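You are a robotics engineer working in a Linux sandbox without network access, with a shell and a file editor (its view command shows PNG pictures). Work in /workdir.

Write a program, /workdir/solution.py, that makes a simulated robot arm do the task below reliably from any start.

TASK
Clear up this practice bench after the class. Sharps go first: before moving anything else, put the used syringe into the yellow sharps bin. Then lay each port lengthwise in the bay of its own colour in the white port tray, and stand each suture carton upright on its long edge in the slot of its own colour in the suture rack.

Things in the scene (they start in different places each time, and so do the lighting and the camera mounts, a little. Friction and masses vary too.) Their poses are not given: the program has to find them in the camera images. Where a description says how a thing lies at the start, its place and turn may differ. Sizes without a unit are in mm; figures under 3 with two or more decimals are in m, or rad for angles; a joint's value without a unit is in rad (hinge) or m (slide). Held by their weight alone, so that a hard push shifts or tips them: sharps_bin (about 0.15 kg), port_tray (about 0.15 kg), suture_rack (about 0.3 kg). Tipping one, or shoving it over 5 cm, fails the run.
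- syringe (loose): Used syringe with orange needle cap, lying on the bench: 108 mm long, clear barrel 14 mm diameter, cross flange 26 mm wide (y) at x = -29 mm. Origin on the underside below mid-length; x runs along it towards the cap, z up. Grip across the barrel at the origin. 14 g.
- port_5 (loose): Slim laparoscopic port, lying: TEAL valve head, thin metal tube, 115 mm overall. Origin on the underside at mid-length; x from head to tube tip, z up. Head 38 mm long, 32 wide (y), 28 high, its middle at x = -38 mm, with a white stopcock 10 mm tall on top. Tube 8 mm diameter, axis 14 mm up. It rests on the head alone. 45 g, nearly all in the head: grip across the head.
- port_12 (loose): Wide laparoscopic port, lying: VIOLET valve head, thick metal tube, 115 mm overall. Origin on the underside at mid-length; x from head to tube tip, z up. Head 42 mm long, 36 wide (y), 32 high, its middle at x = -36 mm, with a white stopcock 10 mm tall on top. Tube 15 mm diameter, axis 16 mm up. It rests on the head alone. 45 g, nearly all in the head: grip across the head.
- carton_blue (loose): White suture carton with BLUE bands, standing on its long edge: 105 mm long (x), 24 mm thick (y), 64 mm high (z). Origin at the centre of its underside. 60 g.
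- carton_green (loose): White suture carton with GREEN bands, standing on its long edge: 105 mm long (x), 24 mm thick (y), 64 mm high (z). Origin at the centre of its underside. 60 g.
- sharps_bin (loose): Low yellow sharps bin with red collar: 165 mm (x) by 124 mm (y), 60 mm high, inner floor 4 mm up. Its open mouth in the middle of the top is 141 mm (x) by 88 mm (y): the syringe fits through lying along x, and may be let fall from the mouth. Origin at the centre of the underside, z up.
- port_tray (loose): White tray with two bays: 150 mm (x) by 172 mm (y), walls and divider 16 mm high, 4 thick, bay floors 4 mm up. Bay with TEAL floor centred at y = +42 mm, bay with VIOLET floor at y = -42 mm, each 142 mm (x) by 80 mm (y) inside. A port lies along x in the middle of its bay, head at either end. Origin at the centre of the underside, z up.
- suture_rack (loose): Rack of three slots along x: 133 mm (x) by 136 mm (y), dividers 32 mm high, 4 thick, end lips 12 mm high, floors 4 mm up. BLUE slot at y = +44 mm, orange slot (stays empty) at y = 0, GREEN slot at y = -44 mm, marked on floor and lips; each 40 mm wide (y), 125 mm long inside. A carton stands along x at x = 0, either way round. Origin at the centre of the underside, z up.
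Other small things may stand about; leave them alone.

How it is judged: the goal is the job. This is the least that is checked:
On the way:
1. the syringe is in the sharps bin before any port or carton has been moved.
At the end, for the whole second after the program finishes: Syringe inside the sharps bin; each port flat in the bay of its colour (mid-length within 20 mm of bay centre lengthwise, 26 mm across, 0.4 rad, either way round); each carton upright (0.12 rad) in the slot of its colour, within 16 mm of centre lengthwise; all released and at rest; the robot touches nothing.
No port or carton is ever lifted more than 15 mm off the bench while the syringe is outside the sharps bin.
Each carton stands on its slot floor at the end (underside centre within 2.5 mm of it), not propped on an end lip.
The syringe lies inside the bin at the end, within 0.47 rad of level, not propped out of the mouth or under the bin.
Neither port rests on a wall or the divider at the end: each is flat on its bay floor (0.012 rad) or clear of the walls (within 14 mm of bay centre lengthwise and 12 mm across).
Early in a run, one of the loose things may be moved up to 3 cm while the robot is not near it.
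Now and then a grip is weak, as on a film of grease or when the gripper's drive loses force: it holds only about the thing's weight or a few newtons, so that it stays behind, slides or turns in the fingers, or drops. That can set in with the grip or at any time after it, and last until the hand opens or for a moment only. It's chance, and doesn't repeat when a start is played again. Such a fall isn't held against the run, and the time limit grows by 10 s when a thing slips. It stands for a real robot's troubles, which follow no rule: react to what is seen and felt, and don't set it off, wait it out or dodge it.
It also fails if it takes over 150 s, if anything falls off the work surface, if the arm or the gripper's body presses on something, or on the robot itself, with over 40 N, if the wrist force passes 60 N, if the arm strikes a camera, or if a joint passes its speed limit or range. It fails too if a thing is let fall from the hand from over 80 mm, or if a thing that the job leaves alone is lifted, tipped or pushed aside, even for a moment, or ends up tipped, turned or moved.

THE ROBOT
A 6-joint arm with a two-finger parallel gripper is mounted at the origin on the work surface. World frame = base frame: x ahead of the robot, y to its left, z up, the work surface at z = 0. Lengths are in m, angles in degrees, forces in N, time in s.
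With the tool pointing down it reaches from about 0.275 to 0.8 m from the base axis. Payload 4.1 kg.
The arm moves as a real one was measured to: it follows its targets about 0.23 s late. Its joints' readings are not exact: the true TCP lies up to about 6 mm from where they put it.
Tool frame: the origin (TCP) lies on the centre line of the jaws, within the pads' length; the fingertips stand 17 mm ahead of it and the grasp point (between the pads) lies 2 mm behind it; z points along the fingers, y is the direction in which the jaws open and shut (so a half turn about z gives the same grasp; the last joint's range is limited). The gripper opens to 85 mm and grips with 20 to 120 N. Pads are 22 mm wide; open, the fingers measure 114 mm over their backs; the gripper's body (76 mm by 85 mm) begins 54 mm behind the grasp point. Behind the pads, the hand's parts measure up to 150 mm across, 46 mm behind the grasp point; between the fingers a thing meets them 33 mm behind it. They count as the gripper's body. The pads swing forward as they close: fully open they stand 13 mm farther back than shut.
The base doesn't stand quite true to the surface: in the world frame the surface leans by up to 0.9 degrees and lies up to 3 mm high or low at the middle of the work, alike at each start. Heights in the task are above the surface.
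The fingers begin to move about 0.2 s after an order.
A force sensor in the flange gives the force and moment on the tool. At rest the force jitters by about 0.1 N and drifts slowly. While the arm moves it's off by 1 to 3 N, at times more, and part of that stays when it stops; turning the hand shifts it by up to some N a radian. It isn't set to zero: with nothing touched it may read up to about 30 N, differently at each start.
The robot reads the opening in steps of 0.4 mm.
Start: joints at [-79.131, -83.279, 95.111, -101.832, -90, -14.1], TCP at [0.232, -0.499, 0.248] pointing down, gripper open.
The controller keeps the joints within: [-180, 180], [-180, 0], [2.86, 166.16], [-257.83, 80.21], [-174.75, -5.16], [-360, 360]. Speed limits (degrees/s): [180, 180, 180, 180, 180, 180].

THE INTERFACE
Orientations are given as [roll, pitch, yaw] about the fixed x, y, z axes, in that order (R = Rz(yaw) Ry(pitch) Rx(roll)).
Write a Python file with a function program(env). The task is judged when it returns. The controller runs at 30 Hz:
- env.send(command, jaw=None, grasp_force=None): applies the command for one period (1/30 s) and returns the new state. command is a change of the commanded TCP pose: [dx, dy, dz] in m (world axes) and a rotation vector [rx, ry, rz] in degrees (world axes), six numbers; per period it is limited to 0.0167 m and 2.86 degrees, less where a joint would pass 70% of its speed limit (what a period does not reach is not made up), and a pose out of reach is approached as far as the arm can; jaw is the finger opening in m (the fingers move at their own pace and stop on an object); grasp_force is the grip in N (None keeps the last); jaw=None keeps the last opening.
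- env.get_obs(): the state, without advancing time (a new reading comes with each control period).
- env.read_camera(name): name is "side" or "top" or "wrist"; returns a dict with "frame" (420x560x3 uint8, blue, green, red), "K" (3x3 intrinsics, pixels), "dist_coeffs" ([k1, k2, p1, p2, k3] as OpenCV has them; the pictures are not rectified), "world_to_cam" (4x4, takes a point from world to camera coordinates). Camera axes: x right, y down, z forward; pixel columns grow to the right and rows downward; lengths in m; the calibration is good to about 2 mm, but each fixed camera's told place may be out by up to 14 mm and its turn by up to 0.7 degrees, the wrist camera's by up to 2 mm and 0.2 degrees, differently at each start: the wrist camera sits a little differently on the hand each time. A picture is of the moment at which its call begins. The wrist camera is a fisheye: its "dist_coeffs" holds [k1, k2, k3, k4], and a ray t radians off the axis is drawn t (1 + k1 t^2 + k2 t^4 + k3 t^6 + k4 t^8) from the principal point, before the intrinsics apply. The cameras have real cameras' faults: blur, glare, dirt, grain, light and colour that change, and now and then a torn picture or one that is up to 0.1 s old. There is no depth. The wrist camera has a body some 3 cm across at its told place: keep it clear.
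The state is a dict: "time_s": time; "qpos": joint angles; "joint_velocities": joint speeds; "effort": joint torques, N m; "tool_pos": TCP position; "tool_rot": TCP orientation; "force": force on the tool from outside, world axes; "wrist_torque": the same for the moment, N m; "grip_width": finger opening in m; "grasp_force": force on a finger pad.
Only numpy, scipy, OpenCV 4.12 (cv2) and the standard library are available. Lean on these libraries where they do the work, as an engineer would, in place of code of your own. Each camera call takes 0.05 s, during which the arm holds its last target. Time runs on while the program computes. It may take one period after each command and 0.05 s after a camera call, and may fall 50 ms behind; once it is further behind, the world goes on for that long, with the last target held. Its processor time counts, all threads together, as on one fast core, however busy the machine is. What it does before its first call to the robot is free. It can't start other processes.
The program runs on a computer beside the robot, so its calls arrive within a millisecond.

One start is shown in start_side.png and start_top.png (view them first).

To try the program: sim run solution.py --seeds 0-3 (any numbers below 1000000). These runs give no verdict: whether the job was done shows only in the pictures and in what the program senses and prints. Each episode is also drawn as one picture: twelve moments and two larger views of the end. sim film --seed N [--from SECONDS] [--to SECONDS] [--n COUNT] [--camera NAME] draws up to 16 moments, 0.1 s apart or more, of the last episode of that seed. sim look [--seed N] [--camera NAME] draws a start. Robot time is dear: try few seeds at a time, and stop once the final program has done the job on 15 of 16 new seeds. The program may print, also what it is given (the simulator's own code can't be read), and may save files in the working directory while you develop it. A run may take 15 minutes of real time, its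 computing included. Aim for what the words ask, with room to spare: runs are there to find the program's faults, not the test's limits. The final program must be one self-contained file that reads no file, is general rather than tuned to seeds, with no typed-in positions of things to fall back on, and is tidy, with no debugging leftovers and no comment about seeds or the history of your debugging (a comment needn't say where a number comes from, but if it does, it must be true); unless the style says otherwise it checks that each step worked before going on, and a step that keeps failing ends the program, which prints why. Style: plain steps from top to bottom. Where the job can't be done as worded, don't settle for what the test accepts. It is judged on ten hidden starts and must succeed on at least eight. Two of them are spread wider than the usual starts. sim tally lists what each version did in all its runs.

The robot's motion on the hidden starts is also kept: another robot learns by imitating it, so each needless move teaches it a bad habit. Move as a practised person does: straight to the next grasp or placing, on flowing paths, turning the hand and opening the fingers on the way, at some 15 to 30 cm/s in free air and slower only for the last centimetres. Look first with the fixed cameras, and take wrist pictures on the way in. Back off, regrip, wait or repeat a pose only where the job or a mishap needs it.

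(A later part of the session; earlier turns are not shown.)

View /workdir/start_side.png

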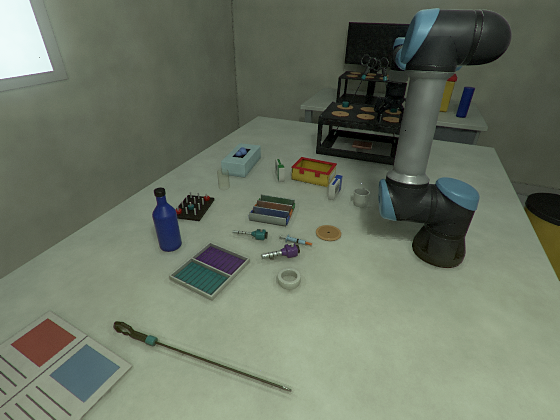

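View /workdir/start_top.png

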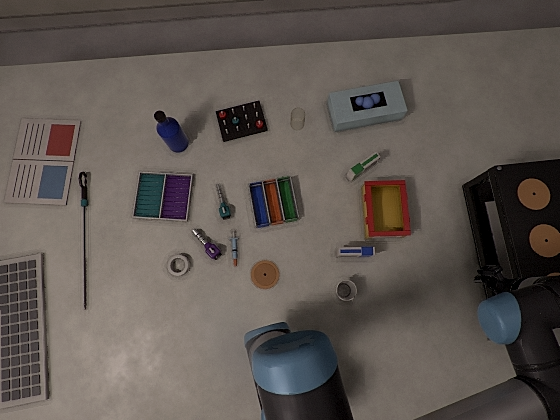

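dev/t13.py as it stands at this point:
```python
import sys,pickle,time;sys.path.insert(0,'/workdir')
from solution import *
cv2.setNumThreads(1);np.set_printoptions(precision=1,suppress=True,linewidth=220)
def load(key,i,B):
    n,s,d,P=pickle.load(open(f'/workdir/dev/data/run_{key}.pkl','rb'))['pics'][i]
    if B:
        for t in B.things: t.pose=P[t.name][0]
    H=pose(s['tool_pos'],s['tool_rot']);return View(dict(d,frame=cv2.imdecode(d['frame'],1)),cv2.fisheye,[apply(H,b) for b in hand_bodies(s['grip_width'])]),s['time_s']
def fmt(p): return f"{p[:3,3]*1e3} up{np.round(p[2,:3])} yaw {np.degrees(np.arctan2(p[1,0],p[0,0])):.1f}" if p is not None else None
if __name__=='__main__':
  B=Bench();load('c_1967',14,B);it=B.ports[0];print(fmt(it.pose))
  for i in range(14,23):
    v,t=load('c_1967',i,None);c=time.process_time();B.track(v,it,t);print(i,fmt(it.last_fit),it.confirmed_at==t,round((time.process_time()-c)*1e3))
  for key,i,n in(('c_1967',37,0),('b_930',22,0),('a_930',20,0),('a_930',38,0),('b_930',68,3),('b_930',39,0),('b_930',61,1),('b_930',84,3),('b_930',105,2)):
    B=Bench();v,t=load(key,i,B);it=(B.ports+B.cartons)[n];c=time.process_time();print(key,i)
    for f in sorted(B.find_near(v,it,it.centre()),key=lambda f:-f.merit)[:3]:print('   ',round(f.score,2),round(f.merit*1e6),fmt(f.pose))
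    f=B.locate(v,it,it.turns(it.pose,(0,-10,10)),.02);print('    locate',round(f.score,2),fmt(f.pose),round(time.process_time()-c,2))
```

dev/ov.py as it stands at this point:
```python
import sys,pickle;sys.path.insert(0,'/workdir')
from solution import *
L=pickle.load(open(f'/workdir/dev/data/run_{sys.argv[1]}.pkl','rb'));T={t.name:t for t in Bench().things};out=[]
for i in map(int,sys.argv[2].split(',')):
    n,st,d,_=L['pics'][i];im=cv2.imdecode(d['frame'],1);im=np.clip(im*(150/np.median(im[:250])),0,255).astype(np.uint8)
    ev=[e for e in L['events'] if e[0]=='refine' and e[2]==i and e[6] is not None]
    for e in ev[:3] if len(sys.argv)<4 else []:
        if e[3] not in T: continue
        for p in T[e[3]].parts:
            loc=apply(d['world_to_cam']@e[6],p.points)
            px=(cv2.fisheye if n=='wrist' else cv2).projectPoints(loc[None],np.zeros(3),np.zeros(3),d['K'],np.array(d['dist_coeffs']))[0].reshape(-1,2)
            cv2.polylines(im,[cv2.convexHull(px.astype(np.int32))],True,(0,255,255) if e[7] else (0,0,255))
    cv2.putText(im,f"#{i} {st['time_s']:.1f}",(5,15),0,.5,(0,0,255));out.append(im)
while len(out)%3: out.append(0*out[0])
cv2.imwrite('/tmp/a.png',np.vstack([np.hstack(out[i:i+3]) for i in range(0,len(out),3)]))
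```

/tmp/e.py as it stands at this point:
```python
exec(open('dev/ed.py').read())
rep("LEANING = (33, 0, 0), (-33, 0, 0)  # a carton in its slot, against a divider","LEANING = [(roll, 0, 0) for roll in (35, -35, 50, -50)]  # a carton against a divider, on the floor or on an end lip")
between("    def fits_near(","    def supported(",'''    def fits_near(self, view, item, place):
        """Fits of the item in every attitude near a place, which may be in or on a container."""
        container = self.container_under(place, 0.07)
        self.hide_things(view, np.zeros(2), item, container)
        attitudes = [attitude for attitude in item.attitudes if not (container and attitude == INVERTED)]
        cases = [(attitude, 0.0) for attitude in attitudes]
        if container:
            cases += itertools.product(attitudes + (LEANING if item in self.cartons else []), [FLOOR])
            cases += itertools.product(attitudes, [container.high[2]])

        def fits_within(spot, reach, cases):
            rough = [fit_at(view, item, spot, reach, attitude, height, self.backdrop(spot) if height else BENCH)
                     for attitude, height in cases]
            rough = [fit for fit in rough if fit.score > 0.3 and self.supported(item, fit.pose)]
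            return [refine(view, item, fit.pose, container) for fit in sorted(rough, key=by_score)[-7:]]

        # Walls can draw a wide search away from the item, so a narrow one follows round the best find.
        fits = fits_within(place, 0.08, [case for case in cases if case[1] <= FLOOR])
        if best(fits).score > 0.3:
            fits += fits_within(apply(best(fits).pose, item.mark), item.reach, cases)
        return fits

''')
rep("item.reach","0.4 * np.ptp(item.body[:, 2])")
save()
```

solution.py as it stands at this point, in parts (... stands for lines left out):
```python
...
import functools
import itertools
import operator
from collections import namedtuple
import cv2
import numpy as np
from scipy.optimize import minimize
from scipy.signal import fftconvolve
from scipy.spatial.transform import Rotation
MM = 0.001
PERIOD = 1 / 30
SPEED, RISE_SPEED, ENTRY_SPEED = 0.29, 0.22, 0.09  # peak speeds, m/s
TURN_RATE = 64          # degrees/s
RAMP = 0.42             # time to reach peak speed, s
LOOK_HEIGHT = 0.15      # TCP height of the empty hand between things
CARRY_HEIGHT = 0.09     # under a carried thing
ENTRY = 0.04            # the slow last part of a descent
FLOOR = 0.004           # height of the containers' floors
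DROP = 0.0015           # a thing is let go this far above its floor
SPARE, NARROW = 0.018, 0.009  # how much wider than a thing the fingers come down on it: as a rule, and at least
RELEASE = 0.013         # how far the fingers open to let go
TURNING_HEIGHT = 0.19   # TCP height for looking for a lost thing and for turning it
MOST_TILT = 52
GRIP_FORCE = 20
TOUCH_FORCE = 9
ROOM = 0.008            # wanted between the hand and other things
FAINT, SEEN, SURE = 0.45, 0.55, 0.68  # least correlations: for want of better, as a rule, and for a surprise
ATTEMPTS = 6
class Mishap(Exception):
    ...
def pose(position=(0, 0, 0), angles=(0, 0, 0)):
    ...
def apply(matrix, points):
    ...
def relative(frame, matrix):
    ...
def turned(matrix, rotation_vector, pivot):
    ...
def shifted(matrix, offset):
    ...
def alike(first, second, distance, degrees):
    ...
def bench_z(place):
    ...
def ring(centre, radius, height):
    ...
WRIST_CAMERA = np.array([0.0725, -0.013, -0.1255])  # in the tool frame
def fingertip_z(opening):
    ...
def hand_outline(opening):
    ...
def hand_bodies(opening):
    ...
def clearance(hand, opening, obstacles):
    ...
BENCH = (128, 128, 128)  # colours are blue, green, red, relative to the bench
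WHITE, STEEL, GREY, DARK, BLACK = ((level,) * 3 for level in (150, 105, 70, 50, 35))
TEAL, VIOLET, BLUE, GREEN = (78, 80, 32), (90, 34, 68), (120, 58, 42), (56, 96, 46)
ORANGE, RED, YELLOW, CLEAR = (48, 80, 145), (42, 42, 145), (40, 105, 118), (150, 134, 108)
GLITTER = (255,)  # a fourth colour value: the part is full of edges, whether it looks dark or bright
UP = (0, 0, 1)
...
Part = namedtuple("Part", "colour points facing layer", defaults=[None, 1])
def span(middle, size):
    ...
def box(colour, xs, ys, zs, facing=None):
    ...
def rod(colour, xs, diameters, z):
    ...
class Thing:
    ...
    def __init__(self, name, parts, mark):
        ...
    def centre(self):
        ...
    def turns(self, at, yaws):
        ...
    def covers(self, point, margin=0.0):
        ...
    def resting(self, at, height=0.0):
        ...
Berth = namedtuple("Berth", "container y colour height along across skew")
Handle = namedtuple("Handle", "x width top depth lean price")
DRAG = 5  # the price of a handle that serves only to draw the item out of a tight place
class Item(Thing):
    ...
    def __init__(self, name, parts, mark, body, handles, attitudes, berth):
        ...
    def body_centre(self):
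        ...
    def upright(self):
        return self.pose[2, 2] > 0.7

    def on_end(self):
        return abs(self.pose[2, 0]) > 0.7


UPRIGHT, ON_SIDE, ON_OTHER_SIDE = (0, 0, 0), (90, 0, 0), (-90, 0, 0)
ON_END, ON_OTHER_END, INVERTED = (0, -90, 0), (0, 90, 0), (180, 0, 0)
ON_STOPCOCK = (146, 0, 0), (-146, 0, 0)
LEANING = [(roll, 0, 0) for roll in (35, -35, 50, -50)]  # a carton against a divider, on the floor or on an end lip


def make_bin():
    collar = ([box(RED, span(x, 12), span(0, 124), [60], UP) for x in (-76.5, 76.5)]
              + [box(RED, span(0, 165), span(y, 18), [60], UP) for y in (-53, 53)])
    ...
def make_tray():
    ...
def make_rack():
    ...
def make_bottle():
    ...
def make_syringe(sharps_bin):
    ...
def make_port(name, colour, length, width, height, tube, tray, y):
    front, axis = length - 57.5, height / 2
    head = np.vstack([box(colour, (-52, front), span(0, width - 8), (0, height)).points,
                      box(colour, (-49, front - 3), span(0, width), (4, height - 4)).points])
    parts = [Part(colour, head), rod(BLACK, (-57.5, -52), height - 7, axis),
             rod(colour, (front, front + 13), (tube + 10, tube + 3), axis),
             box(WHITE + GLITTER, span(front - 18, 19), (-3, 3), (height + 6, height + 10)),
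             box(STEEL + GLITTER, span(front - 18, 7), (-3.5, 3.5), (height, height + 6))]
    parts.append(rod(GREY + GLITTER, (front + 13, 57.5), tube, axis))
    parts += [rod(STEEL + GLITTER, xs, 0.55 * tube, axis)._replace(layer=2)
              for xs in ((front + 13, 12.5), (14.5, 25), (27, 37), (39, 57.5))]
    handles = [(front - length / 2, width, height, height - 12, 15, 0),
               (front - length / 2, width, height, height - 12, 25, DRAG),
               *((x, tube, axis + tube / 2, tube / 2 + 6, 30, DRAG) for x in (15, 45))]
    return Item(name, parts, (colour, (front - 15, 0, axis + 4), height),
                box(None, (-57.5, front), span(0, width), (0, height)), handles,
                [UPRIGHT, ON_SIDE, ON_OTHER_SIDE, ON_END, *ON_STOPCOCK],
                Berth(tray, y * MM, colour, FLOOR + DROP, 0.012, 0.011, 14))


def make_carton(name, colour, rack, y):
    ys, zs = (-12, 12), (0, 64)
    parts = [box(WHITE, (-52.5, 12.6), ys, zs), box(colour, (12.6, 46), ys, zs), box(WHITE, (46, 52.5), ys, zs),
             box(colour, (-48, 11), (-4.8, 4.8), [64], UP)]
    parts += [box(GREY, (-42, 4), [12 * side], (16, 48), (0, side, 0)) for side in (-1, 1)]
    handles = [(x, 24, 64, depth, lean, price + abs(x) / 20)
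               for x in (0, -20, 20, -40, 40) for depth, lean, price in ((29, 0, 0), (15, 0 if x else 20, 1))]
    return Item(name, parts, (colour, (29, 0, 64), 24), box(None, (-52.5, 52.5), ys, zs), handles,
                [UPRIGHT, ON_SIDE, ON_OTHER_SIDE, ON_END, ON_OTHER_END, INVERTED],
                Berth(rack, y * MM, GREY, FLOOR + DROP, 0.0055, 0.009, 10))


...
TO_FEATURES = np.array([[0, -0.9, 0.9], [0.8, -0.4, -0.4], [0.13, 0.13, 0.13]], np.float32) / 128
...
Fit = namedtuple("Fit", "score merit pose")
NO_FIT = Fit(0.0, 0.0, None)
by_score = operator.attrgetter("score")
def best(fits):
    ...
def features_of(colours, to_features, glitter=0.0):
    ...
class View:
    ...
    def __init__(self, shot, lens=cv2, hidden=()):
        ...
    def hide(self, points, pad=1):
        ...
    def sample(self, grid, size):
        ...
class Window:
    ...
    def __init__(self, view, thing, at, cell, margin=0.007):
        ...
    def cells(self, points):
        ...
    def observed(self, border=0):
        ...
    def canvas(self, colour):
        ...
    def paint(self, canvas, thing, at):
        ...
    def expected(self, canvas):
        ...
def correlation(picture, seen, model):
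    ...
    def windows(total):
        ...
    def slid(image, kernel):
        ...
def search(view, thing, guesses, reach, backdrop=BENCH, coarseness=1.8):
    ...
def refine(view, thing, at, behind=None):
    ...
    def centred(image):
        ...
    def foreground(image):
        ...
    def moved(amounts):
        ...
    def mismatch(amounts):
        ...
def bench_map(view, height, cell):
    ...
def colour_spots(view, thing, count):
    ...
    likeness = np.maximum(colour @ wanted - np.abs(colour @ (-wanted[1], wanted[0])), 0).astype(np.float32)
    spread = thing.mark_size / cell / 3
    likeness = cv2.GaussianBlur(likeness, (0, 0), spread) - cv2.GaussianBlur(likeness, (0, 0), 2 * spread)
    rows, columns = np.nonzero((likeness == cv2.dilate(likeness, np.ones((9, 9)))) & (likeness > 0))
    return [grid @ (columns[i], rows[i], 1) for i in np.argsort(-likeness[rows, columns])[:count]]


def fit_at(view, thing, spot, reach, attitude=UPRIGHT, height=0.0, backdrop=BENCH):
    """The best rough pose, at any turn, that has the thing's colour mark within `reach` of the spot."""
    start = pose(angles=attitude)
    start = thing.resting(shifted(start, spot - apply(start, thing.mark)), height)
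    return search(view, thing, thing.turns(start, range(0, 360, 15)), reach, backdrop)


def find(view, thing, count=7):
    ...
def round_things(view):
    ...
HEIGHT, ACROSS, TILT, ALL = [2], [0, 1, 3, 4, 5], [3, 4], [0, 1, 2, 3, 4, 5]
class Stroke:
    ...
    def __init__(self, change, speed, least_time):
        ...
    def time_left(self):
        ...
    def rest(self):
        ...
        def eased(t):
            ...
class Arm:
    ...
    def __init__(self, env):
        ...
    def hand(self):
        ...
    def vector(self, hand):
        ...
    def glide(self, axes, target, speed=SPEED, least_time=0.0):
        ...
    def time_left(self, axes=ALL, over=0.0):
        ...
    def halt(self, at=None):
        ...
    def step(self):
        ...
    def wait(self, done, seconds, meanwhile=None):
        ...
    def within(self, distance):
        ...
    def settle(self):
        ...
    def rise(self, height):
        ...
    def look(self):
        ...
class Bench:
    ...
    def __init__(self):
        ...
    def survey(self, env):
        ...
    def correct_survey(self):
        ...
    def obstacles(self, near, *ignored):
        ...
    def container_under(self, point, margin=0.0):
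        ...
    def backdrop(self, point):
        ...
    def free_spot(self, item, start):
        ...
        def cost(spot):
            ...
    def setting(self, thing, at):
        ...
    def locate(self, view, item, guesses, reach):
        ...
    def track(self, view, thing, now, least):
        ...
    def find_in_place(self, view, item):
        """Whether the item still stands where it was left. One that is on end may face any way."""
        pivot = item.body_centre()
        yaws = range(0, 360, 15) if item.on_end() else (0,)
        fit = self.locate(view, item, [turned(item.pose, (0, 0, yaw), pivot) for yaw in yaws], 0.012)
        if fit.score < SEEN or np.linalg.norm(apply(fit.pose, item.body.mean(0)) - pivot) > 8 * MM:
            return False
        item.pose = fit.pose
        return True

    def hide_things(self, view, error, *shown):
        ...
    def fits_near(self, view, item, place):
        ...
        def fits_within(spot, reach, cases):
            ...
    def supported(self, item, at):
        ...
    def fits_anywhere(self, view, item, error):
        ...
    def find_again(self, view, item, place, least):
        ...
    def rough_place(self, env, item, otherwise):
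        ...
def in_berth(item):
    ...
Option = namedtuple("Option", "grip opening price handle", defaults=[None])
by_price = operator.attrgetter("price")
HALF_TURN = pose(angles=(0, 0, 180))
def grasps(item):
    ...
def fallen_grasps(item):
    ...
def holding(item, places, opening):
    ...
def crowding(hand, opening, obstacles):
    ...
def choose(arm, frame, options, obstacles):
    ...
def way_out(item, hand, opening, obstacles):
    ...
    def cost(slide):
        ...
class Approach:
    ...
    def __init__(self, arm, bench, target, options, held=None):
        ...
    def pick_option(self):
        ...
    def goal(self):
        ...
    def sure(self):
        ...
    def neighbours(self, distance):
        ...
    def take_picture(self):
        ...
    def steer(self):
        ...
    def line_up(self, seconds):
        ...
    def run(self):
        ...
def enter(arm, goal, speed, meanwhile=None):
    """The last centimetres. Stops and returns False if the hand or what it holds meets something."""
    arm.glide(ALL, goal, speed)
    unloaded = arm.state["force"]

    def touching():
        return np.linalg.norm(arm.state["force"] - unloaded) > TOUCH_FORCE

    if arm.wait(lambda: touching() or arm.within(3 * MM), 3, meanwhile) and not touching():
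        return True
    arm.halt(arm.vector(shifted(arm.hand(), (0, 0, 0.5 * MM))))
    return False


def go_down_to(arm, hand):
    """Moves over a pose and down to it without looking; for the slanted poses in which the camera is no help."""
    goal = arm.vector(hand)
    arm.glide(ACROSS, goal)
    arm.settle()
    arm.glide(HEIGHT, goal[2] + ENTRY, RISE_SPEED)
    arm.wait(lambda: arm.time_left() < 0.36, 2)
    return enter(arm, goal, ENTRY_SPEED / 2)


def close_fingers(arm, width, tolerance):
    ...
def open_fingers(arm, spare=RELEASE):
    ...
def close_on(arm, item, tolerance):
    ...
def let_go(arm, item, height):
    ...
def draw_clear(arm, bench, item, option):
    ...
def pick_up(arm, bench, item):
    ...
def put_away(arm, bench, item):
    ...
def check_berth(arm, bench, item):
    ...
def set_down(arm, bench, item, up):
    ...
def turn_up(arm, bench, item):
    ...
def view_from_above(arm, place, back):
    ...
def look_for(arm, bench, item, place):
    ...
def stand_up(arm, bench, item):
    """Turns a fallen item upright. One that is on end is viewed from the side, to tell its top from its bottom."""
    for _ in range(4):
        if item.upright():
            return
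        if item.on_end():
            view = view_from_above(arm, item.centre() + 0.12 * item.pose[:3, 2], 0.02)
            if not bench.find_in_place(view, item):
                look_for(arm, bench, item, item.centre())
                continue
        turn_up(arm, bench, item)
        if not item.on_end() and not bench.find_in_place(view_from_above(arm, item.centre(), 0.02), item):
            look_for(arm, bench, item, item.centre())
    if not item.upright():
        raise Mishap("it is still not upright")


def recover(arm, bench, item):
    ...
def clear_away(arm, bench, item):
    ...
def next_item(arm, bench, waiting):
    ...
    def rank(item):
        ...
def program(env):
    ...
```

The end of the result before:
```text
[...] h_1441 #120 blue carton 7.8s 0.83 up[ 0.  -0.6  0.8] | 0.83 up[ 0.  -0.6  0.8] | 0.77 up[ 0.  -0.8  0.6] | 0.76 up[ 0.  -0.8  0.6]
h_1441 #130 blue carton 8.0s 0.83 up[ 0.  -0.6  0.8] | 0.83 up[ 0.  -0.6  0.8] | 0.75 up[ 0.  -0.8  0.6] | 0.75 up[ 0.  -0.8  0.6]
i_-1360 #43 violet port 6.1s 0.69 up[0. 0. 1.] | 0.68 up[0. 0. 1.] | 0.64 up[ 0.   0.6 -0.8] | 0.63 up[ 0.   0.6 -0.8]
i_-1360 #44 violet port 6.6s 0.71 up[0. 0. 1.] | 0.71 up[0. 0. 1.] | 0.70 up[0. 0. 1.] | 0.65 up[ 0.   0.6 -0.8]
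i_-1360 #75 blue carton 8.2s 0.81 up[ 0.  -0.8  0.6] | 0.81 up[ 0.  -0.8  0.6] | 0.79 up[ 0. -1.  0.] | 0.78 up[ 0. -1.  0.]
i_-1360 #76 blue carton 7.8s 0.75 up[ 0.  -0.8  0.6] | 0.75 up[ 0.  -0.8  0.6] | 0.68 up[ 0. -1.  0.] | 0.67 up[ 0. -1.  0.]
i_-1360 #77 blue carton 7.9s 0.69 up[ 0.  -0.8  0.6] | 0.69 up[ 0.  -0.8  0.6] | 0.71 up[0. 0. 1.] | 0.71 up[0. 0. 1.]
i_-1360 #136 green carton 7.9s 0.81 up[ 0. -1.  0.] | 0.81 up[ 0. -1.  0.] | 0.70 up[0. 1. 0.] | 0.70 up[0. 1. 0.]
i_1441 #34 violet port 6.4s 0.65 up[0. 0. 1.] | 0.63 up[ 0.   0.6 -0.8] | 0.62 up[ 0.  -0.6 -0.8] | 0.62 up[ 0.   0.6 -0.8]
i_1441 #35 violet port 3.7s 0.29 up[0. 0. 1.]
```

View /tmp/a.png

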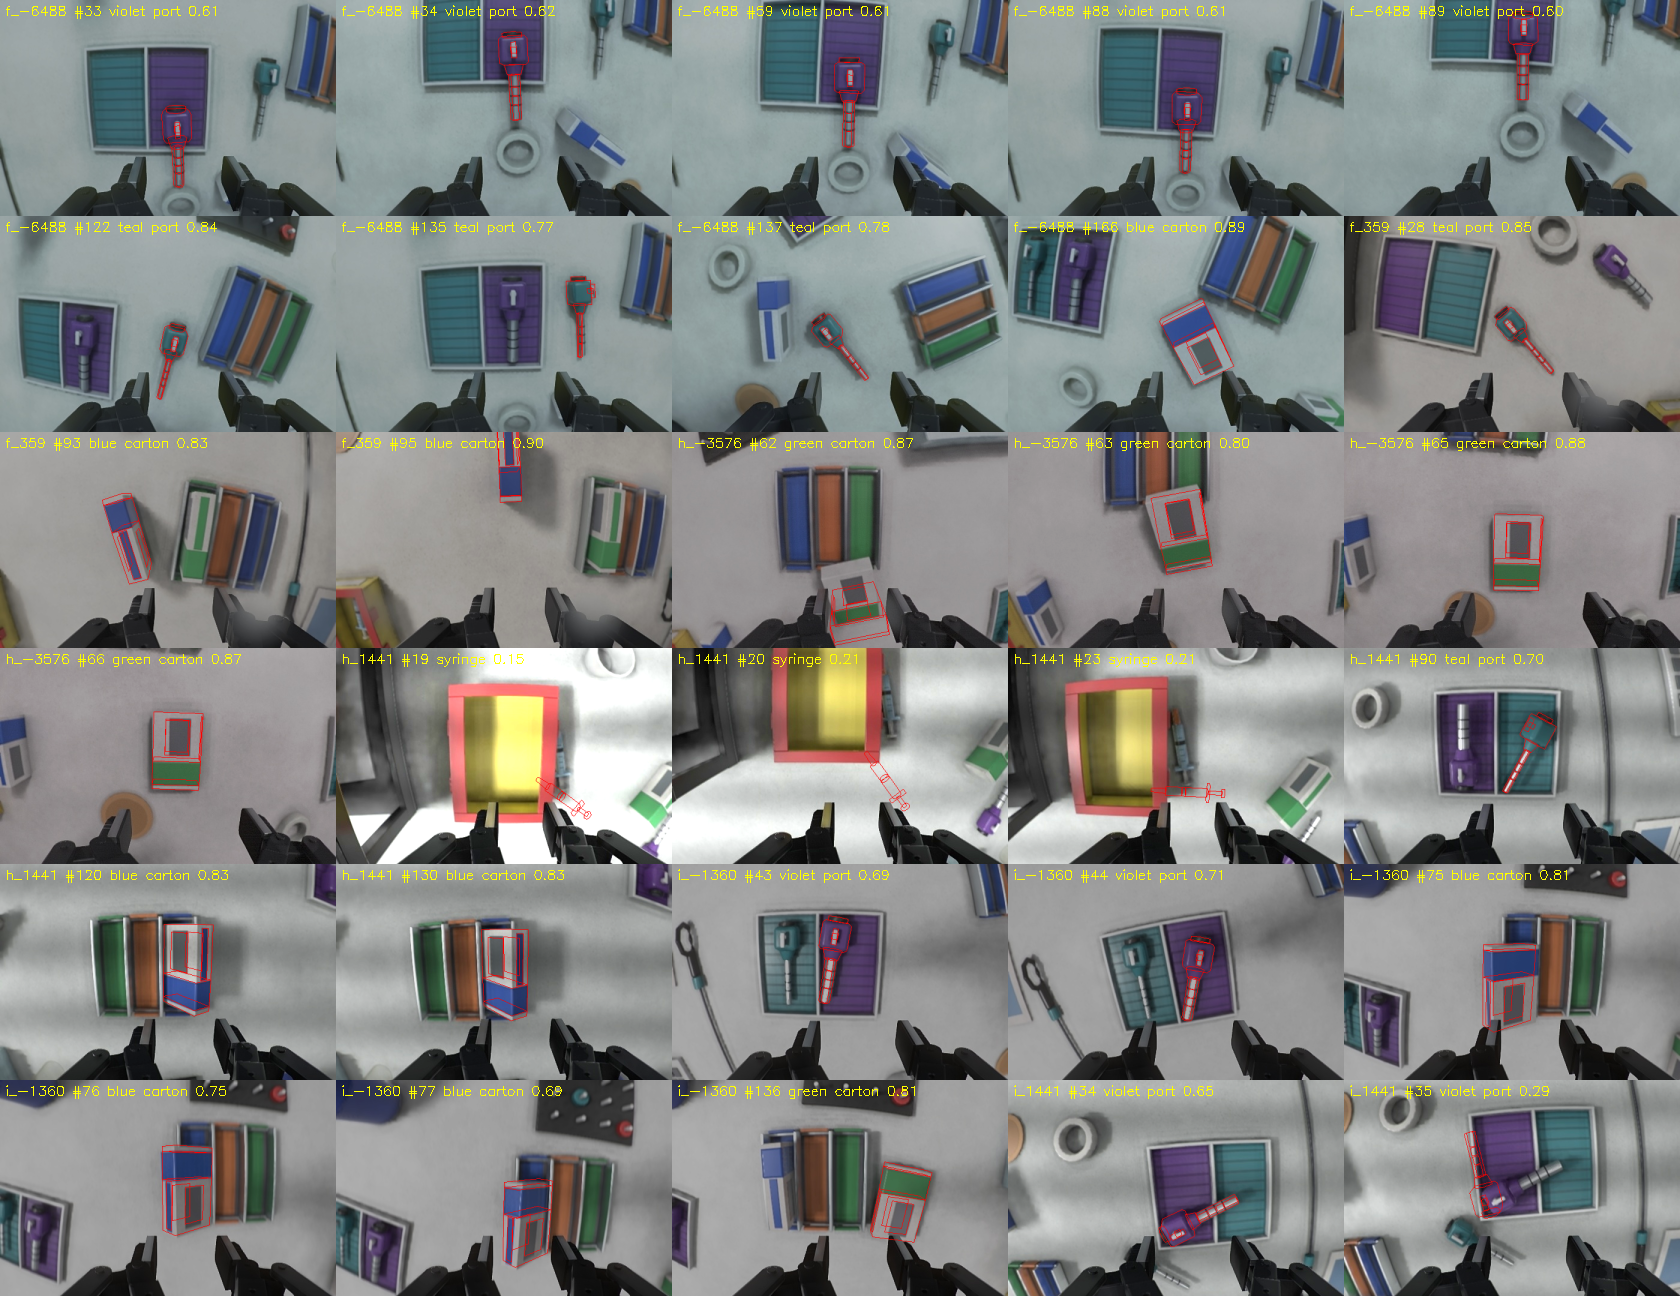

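```bash
cd /workdir && cat > /tmp/e.py <<'E'
exec(open('dev/ed.py').read())
between("    def fits_near(","    def supported(",'''    def fits_near(self, view, item, place):
        """Fits of the item near a place, which may be in or on a container.

        A wide search in the first few attitudes is followed by a narrow one, in all, round the best find.
        """
        container = self.container_under(place, 0.07)
        self.hide_things(view, np.zeros(2), item, container)

        def fits_within(spot, reach, attitudes, heights):
            rough = [fit_at(view, item, spot, reach, attitude, height, self.backdrop(spot) if height else BENCH)
                     for attitude in attitudes for height in heights]
            rough = [fit for fit in rough if fit.score > 0.3 and self.supported(item, fit.pose)]
            return [refine(view, item, fit.pose, container) for fit in sorted(rough, key=by_score)[-6:]]

        attitudes, heights = item.attitudes, [0.0]
        if container:
            attitudes = [attitude for attitude in attitudes if attitude != INVERTED]
            heights += [FLOOR, container.high[2]]
        fits = [refine(view, item, item.pose, container), *fits_within(place, 0.08, attitudes[:3], heights[:2])]
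        if best(fits).score > 0.3:
            spot, reach = apply(best(fits).pose, item.mark), 0.5 * item.body[:, 2].max()
            fits += fits_within(spot, reach, attitudes, heights)
            if container and item in self.cartons:
                fits += fits_within(spot, reach, LEANING, [FLOOR])
        return fits

''')
rep("[UPRIGHT, ON_SIDE, ON_OTHER_SIDE, ON_END, *ON_STOPCOCK]","[UPRIGHT, ON_SIDE, *ON_STOPCOCK, ON_OTHER_SIDE, ON_END]")
rep("[UPRIGHT, ON_SIDE, ON_OTHER_SIDE, ON_END, ON_OTHER_END, INVERTED]","[UPRIGHT, ON_SIDE, ON_END, ON_OTHER_SIDE, ON_OTHER_END, INVERTED]")
rep('''        if not item.on_end() and not bench.find_in_place(view_from_above(arm, item.centre(), 0.02), item):
''','''        if not item.on_end():
''')
rep('''    arm.glide(HEIGHT, goal[2] + ENTRY, RISE_SPEED)
    arm.wait(lambda: arm.time_left() < 0.36, 2)
    return enter(arm, goal, ENTRY_SPEED / 2)''','''    return enter(arm, goal, 0.7 * ENTRY_SPEED)''')
rep("if arm.wait(lambda: touching() or arm.within(3 * MM), 3, meanwhile)","if arm.wait(lambda: touching() or arm.within(3 * MM), arm.time_left() + 2, meanwhile)")
rep("return self.pose[2, 2] > 0.7","return self.pose[2, 2] > 0.6")
save()
E
python3 /tmp/e.py; cd dev; python3 t19.py
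```

View /tmp/a.png

```text
f_-6488 #33 violet port 4.6s 0.61 up[0. 0. 1.] | 0.61 up[0. 0. 1.] | 0.60 up[0. 0. 1.] | 0.49 up[ 0.   0.6 -0.8]
f_-6488 #34 violet port 4.4s 0.62 up[0. 0. 1.] | 0.59 up[0. 0. 1.] | 0.46 up[ 0.  -0.6 -0.8] | 0.46 up[ 0.   0.6 -0.8]
f_-6488 #59 violet port 4.4s 0.61 up[0. 0. 1.] | 0.61 up[0. 0. 1.] | 0.61 up[0. 0. 1.] | 0.60 up[0. 0. 1.]
f_-6488 #88 violet port 4.3s 0.61 up[0. 0. 1.] | 0.60 up[0. 0. 1.] | 0.60 up[0. 0. 1.] | 0.48 up[ 0.   0.6 -0.8]
f_-6488 #89 violet port 4.5s 0.60 up[0. 0. 1.] | 0.57 up[1. 0. 0.] | 0.56 up[1. 0. 0.] | 0.54 up[1. 0. 0.]
f_-6488 #122 teal port 4.4s 0.84 up[0. 0. 1.] | 0.84 up[0. 0. 1.] | 0.76 up[0. 1. 0.] | 0.76 up[ 0. -1.  0.]
f_-6488 #135 teal port 4.7s 0.77 up[ 0. -1.  0.] | 0.77 up[ 0.  -0.6 -0.8] | 0.76 up[0. 1. 0.] | 0.76 up[ 0.   0.6 -0.8]
f_-6488 #137 teal port 2.1s 0.78 up[0. 0. 1.] | 0.78 up[0. 0. 1.] | 0.70 up[ 0. -1.  0.] | 0.70 up[ 0.  -0.6 -0.8]
f_-6488 #166 blue carton 4.9s 0.89 up[0. 1. 0.] | 0.89 up[0. 1. 0.] | 0.83 up[ 0. -1.  0.] | 0.55 up[0. 0. 1.]
f_359 #28 teal port 4.6s 0.85 up[0. 0. 1.] | 0.84 up[0. 0. 1.] | 0.79 up[ 0. -1.  0.] | 0.78 up[0. 1. 0.]
f_359 #93 blue carton 5.2s 0.83 up[0. 0. 1.] | 0.83 up[0. 0. 1.] | 0.75 up[1. 0. 0.] | 0.59 up[0. 1. 0.]
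f_359 #95 blue carton 2.4s 0.90 up[0. 0. 1.] | 0.90 up[0. 0. 1.] | 0.83 up[ 0.  0. -1.] | 0.61 up[ 0. -1.  0.]
h_-3576 #62 green carton 5.8s 0.87 up[1. 0. 0.] | 0.72 up[0. 1. 0.] | 0.71 up[ 0. -1.  0.] | 0.71 up[-1.  0.  0.]
h_-3576 #63 green carton 5.6s 0.80 up[0. 1. 0.] | 0.80 up[0. 1. 0.] | 0.69 up[ 0. -1.  0.] | 0.58 up[-1.  0.  0.]
h_-3576 #65 green carton 2.3s 0.87 up[0. 1. 0.] | 0.86 up[0. 1. 0.] | 0.76 up[ 0. -1.  0.] | 0.67 up[ 0.  0. -1.]
h_-3576 #66 green carton 2.5s 0.87 up[ 0. -1.  0.] | 0.86 up[ 0. -1.  0.] | 0.86 up[0. 1. 0.] | 0.77 up[0. 1. 0.]
h_1441 #19 syringe 0.6s 0.15 up[0. 0. 1.]
h_1441 #20 syringe 0.6s 0.21 up[0. 0. 1.]
h_1441 #23 syringe 0.6s 0.21 up[0. 0. 1.]
h_1441 #90 teal port 4.5s 0.70 up[ 0.   0.6 -0.8] | 0.70 up[ 0.   0.6 -0.8] | 0.70 up[ 0.   0.6 -0.8] | 0.70 up[ 0.  -0.6 -0.8]
h_1441 #120 blue carton 6.3s 0.83 up[ 0.  -0.6  0.8] | 0.75 up[ 0.  -0.8  0.6] | 0.66 up[0. 0. 1.] | 0.61 up[ 0. -1.  0.]
h_1441 #130 blue carton 5.5s 0.82 up[ 0.  -0.6  0.8] | 0.75 up[ 0.  -0.8  0.6] | 0.63 up[ 0. -1.  0.] | 0.64 up[0. 1. 0.]
i_-1360 #43 violet port 5.1s 0.69 up[0. 0. 1.] | 0.64 up[ 0.   0.6 -0.8] | 0.63 up[ 0.   0.6 -0.8] | 0.63 up[ 0.  -0.6 -0.8]
i_-1360 #44 violet port 4.7s 0.71 up[0. 0. 1.] | 0.71 up[0. 0. 1.] | 0.70 up[0. 0. 1.] | 0.65 up[ 0.   0.6 -0.8]
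i_-1360 #75 blue carton 5.7s 0.79 up[0. 1. 0.] | 0.77 up[0. 1. 0.] | 0.77 up[0. 1. 0.] | 0.67 up[0.  0.8 0.6]
i_-1360 #76 blue carton 5.7s 0.76 up[0. 1. 0.] | 0.68 up[0. 1. 0.] | 0.67 up[0. 1. 0.] | 0.67 up[0. 1. 0.]
i_-1360 #77 blue carton 5.9s 0.70 up[ 0.  -0.8  0.6] | 0.71 up[0. 0. 1.] | 0.70 up[0. 0. 1.] | 0.70 up[0. 0. 1.]
i_-1360 #136 green carton 5.4s 0.79 up[ 0. -1.  0.] | 0.70 up[0. 1. 0.] | 0.70 up[0. 1. 0.] | 0.53 up[0. 0. 1.]
i_1441 #34 violet port 4.7s 0.64 up[0. 0. 1.] | 0.64 up[ 0.   0.6 -0.8] | 0.62 up[ 0.   0.6 -0.8] | 0.40 up[0. 0. 1.]
i_1441 #35 violet port 5.0s 0.59 up[ 0.  -0.6 -0.8] | 0.57 up[ 0. -1.  0.] | 0.56 up[ 0.  -0.6 -0.8] | 0.52 up[ 0.   0.6 -0.8]
```

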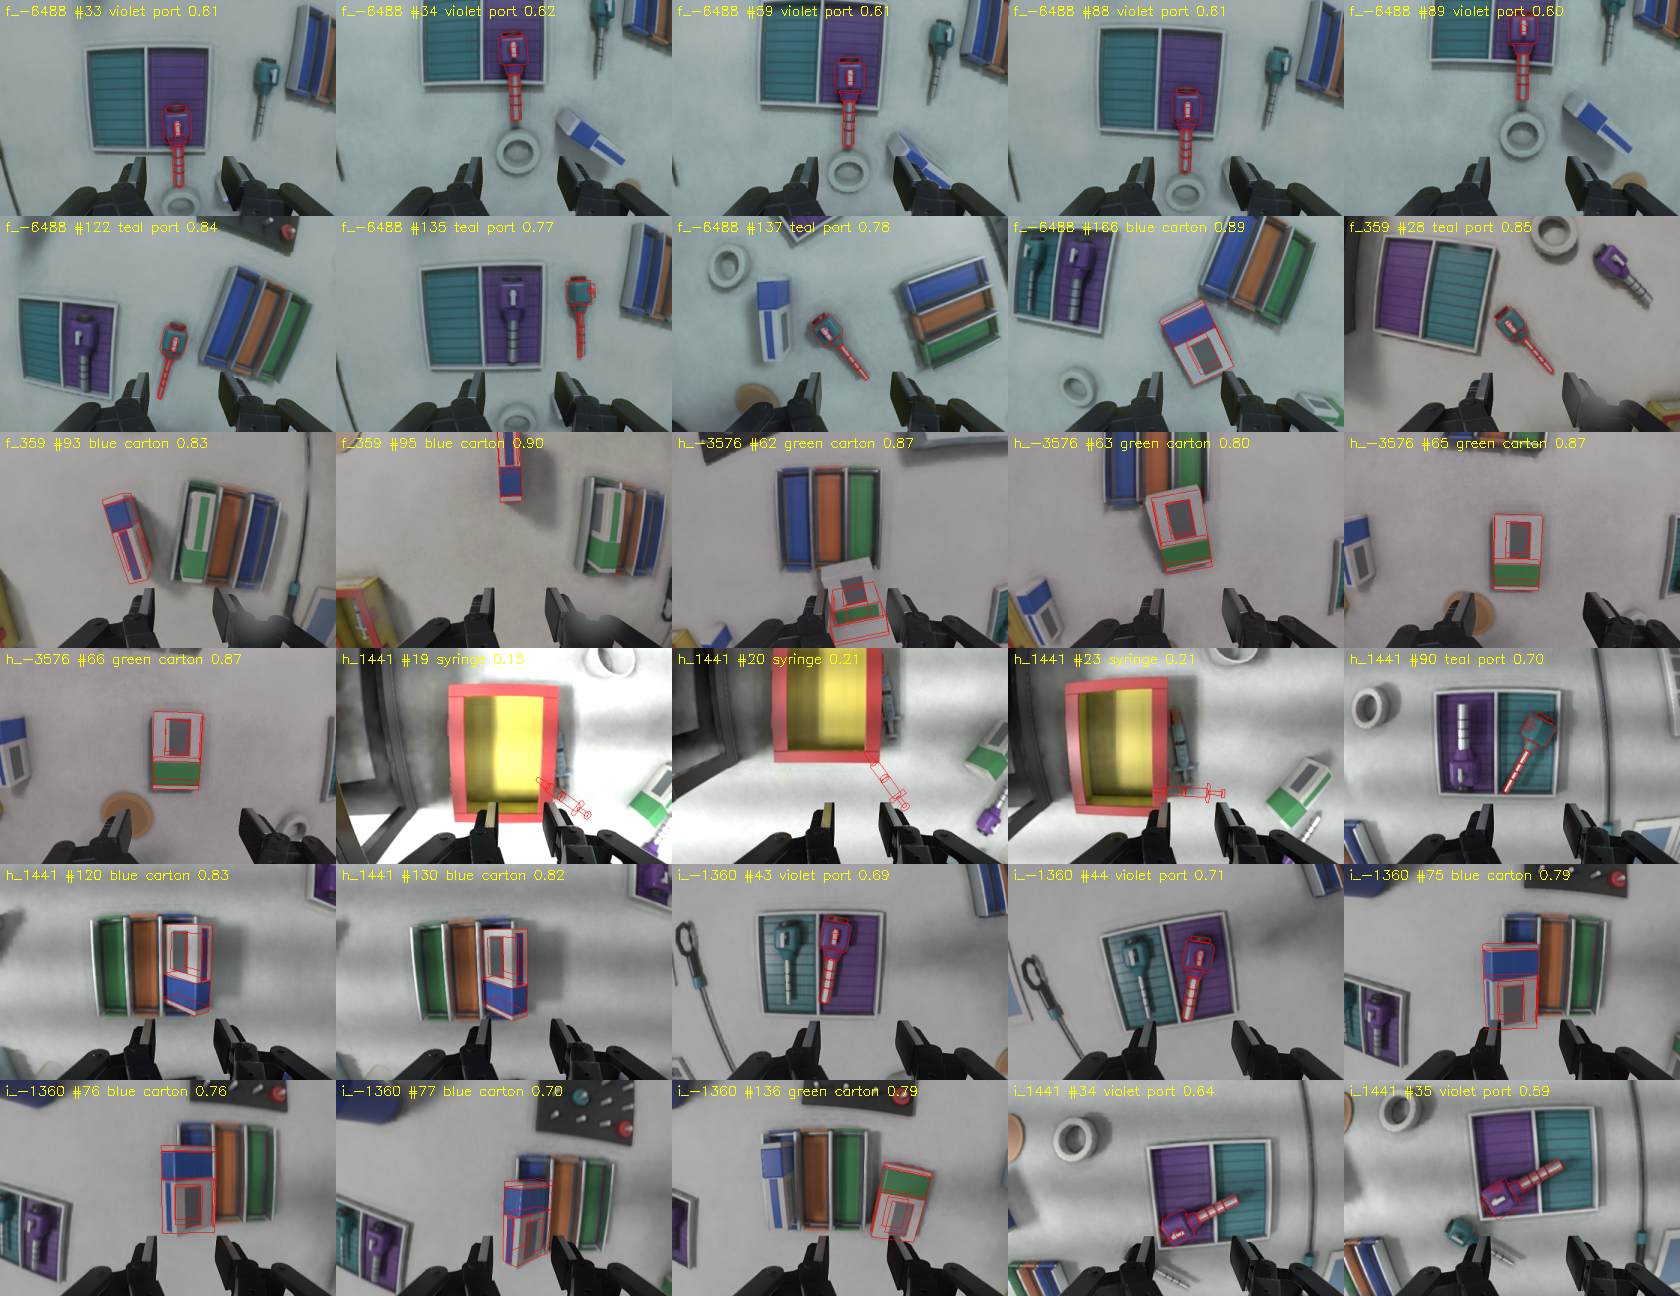

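```bash
cd /workdir && cat > /tmp/e.py <<'E'
exec(open('dev/ed.py').read())
between("        def fits_within(spot","    def supported(",'''        def fits_within(spot, reach, attitudes, heights, yaws):
            rough = [fit_at(view, item, spot, reach, attitude, height, self.backdrop(spot) if height else BENCH,
                            ANY_YAW if attitude in (ON_END, ON_OTHER_END) else yaws)
                     for attitude in attitudes for height in heights]
            rough = [fit for fit in rough if fit.score > 0.3 and self.supported(item, fit.pose)]
            return [refine(view, item, fit.pose, container) for fit in sorted(rough, key=by_score)[-7:]]

        attitudes, heights = item.attitudes, [0.0]
        if container:
            attitudes = [attitude for attitude in attitudes if attitude != INVERTED]
            heights += [FLOOR, container.high[2]]
        fits = [refine(view, item, item.pose, container), *fits_within(place, 0.08, attitudes[:3], heights[:2], ANY_YAW)]
        lead = best(fits)
        if lead.score > 0.3:
            spot, reach = apply(lead.pose, item.mark), item.mark[2] + 5 * MM
            yaws = np.degrees(np.arctan2(*lead.pose[1::-1, 0])) + np.array([-8, 0, 8, 172, 180, 188])
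            fits += fits_within(spot, reach, attitudes, heights, ANY_YAW if abs(lead.pose[2, 0]) > 0.7 else yaws)
            if container and item in self.cartons:
                fits += fits_within(spot, reach, LEANING, [FLOOR], yaws)
        return fits

''')
rep("height=0.0, backdrop=BENCH):\n    \"\"\"The best rough pose, at any turn, that","height=0.0, backdrop=BENCH, yaws=ANY_YAW):\n    \"\"\"The best rough pose that")
rep("thing.turns(start, range(0, 360, 15))","thing.turns(start, yaws)")
rep("yaws = range(0, 360, 15) if item.on_end()","yaws = ANY_YAW if item.on_end()")
rep("ON_STOPCOCK = (146","ANY_YAW = range(0, 360, 15)\nON_STOPCOCK = (146")
save()
E
python3 /tmp/e.py; cd dev; python3 t19.py
```

```text
f_-6488 #33 violet port 3.7s 0.61 up[0. 0. 1.] | 0.61 up[0. 0. 1.] | 0.60 up[0. 0. 1.] | 0.49 up[ 0.  -0.6 -0.8]
f_-6488 #34 violet port 3.3s 0.61 up[0. 0. 1.] | 0.59 up[0. 0. 1.] | 0.45 up[ 0.   0.6 -0.8] | 0.45 up[ 0.   0.6 -0.8]
f_-6488 #59 violet port 3.3s 0.61 up[0. 0. 1.] | 0.61 up[0. 0. 1.] | 0.60 up[0. 0. 1.] | 0.60 up[0. 0. 1.]
f_-6488 #88 violet port 3.3s 0.61 up[0. 0. 1.] | 0.60 up[0. 0. 1.] | 0.59 up[0. 0. 1.] | 0.48 up[ 0.   0.6 -0.8]
f_-6488 #89 violet port 5.6s 0.60 up[0. 0. 1.] | 0.57 up[1. 0. 0.] | 0.56 up[1. 0. 0.] | 0.54 up[1. 0. 0.]
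f_-6488 #122 teal port 3.1s 0.84 up[0. 0. 1.] | 0.84 up[0. 0. 1.] | 0.76 up[ 0. -1.  0.] | 0.76 up[0. 1. 0.]
f_-6488 #135 teal port 3.7s 0.67 up[ 0.   0.6 -0.8] | 0.66 up[ 0. -1.  0.] | 0.66 up[0. 1. 0.] | 0.65 up[ 0.  -0.6 -0.8]
f_-6488 #137 teal port 1.7s 0.78 up[0. 0. 1.] | 0.78 up[0. 0. 1.] | 0.71 up[ 0. -1.  0.] | 0.70 up[ 0.  -0.6 -0.8]
f_-6488 #166 blue carton 4.4s 0.89 up[0. 1. 0.] | 0.89 up[0. 1. 0.] | 0.89 up[ 0. -1.  0.] | 0.55 up[0. 0. 1.]
f_359 #28 teal port 3.0s 0.85 up[0. 0. 1.] | 0.84 up[0. 0. 1.] | 0.79 up[ 0. -1.  0.] | 0.78 up[0. 1. 0.]
f_359 #93 blue carton 4.6s 0.83 up[0. 0. 1.] | 0.83 up[0. 0. 1.] | 0.74 up[0. 1. 0.] | 0.75 up[1. 0. 0.]
f_359 #95 blue carton 2.1s 0.91 up[0. 0. 1.] | 0.90 up[0. 0. 1.] | 0.83 up[ 0.  0. -1.] | 0.68 up[ 0. -1.  0.]
h_-3576 #62 green carton 5.2s 0.87 up[1. 0. 0.] | 0.74 up[-1.  0.  0.] | 0.48 up[0. 0. 1.] | 0.20 up[0. 0. 1.]
h_-3576 #63 green carton 4.3s 0.81 up[ 0. -1.  0.] | 0.80 up[0. 1. 0.] | 0.80 up[0. 1. 0.] | 0.58 up[-1.  0.  0.]
h_-3576 #65 green carton 2.2s 0.89 up[ 0. -1.  0.] | 0.87 up[0. 1. 0.] | 0.86 up[0. 1. 0.] | 0.79 up[ 0.  0. -1.]
h_-3576 #66 green carton 2.1s 0.87 up[ 0. -1.  0.] | 0.87 up[ 0. -1.  0.] | 0.86 up[0. 1. 0.] | 0.86 up[0. 1. 0.]
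h_1441 #19 syringe 0.6s 0.15 up[0. 0. 1.]
h_1441 #20 syringe 0.6s 0.21 up[0. 0. 1.]
h_1441 #23 syringe 0.6s 0.21 up[0. 0. 1.]
h_1441 #90 teal port 3.3s 0.70 up[ 0.   0.6 -0.8] | 0.70 up[ 0.   0.6 -0.8] | 0.69 up[ 0.   0.6 -0.8] | 0.69 up[ 0.  -0.6 -0.8]
h_1441 #120 blue carton 5.2s 0.83 up[ 0.  -0.6  0.8] | 0.67 up[0. 0. 1.] | 0.65 up[0. 0. 1.] | 0.62 up[0. 1. 0.]
h_1441 #130 blue carton 5.4s 0.83 up[ 0.  -0.6  0.8] | 0.64 up[0. 1. 0.] | 0.63 up[0. 1. 0.] | 0.62 up[ 0. -1.  0.]
i_-1360 #43 violet port 3.5s 0.69 up[0. 0. 1.] | 0.68 up[0. 0. 1.] | 0.63 up[ 0.   0.6 -0.8] | 0.63 up[ 0.   0.6 -0.8]
i_-1360 #44 violet port 3.8s 0.71 up[0. 0. 1.] | 0.72 up[0. 0. 1.] | 0.71 up[0. 0. 1.] | 0.65 up[ 0.   0.6 -0.8]
i_-1360 #75 blue carton 5.2s 0.81 up[ 0.  -0.8  0.6] | 0.80 up[ 0. -1.  0.] | 0.79 up[0. 1. 0.] | 0.77 up[0. 1. 0.]
i_-1360 #76 blue carton 5.2s 0.76 up[0. 1. 0.] | 0.73 up[ 0.  -0.8  0.6] | 0.70 up[ 0. -1.  0.] | 0.70 up[0. 1. 0.]
i_-1360 #77 blue carton 5.7s 0.70 up[ 0.  -0.8  0.6] | 0.72 up[0. 0. 1.] | 0.71 up[0. 0. 1.] | 0.71 up[0. 0. 1.]
i_-1360 #136 green carton 4.8s 0.81 up[0. 1. 0.] | 0.80 up[ 0. -1.  0.] | 0.70 up[0. 1. 0.] | 0.53 up[0. 0. 1.]
i_1441 #34 violet port 3.3s 0.65 up[0. 0. 1.] | 0.63 up[ 0.   0.6 -0.8] | 0.62 up[ 0.   0.6 -0.8] | 0.40 up[0. 0. 1.]
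i_1441 #35 violet port 3.6s 0.65 up[0. 0. 1.] | 0.59 up[ 0.  -0.6 -0.8] | 0.53 up[ 0. -1.  0.] | 0.51 up[0. 1. 0.]
```

```bash
cd /workdir/dev; cat > t22.py <<'E'
from t13 import *
L=pickle.load(open('data/run_h_1441.pkl','rb'));C=L['clutter'];cs=[C[i*48:i*48+24].mean(0) for i in range(2)];print([c*1e3 for c in cs],len(C)/24)
c=min(cs,key=lambda c:c[1]);tiles=[];Z=np.arange(.04,.111,.01)
for i,(n,s,d,_) in enumerate(L['pics']):
    if n!='wrist':continue
    p=cv2.fisheye.projectPoints(apply(d['world_to_cam'],c[None])[None],np.zeros(3),np.zeros(3),d['K'],np.array(d['dist_coeffs']))[0].ravel()
    if 60<p[0]<500 and 30<p[1]<230 and np.abs(s['joint_velocities']).max()<6: print(i,p,s['tool_pos']*1e3)
E
python3 t22.py; cd ..; python3 dev/ov.py h_1441 23,37,50,52,42,45 x
```

View /tmp/a.png

```text
[array([364.7, 220.8,  35. ]), array([ 364.7, -317.2,   36. ])] 13.0
```

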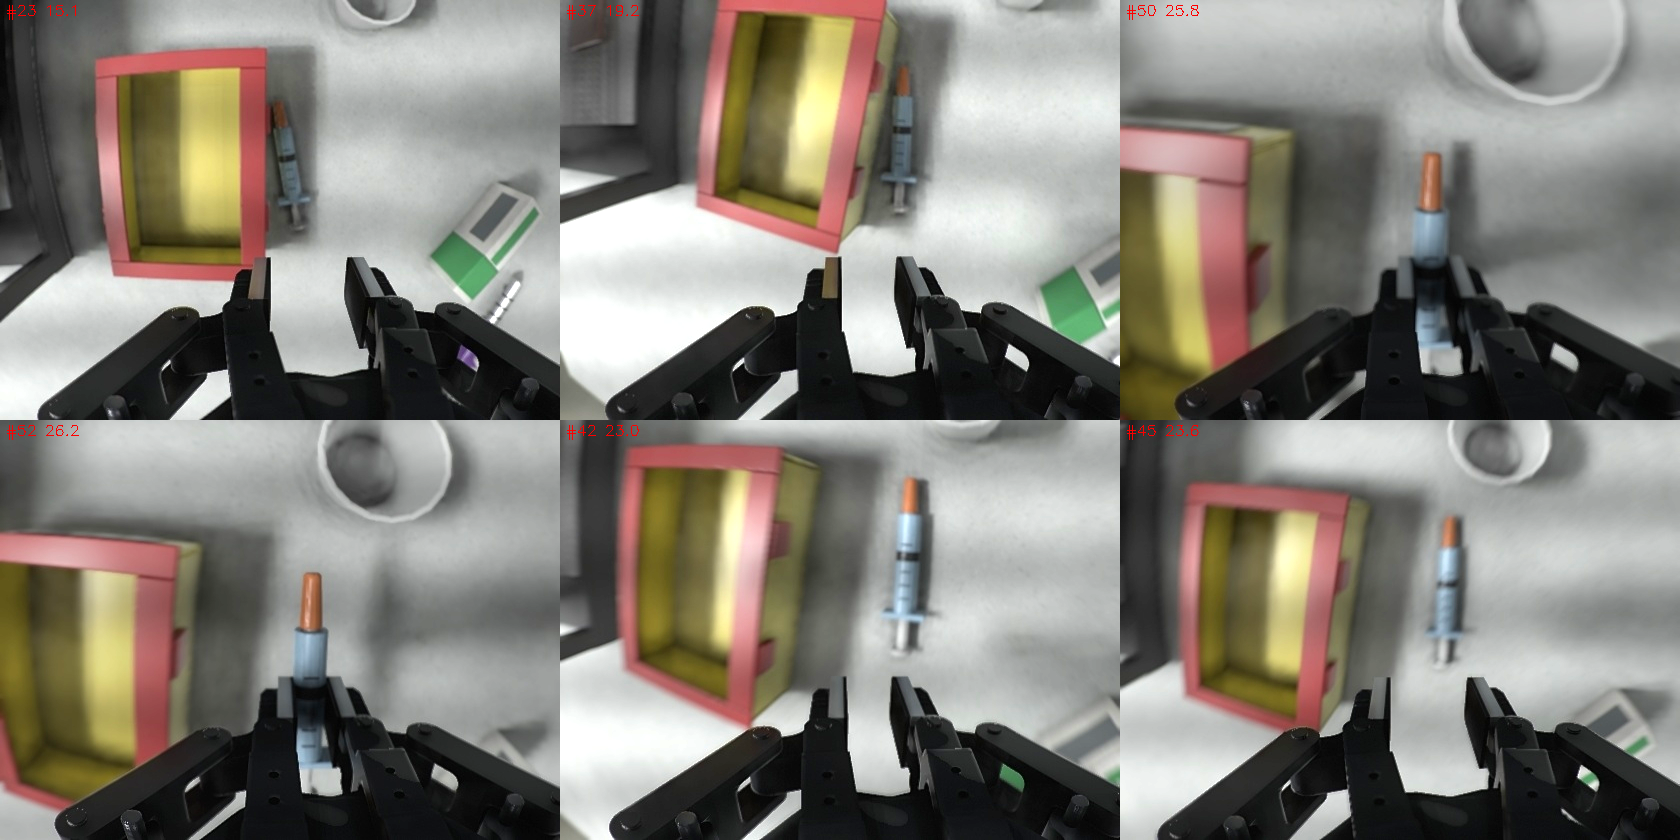

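```bash
cd /workdir/dev; cat > t22.py <<'E'
from t13 import *
from scipy.optimize import least_squares
L=pickle.load(open('data/run_h_1441.pkl','rb'))
P={50:[(325,20),(350,65),(430,102),(500,45),(480,85)],52:[(319,35),(345,82),(395,101),(451,48),(435,85)],45:[(330,15),(345,48),(380,64),(430,22),(417,50)],23:[(380,27),(350,15),(412,12)]}
def res(x):
    r=[]
    for i,px in P.items():
        d=L['pics'][i][2];u=cv2.fisheye.undistortPoints(np.array([px],float),d['K'],np.array(d['dist_coeffs']))[0];T=np.linalg.inv(d['world_to_cam'])
        ray=np.c_[u,np.ones(len(u))]@T[:3,:3].T;h=T[:3,3]+ray*((x[2]-T[2,3])/ray[:,2:]);r+=list(np.linalg.norm(h[:,:2]-x[:2],axis=1)-x[3])
    return np.array(r)*1e3
s=least_squares(res,[.36,-.31,.06,.03]);print(s.x*1e3,bench_z(s.x)*1e3,s.fun.std())
E
python3 t22.py
```

```text
[ 363.9 -314.4   55.9   30.5] 6.054790820410859 0.8009155941678648
```

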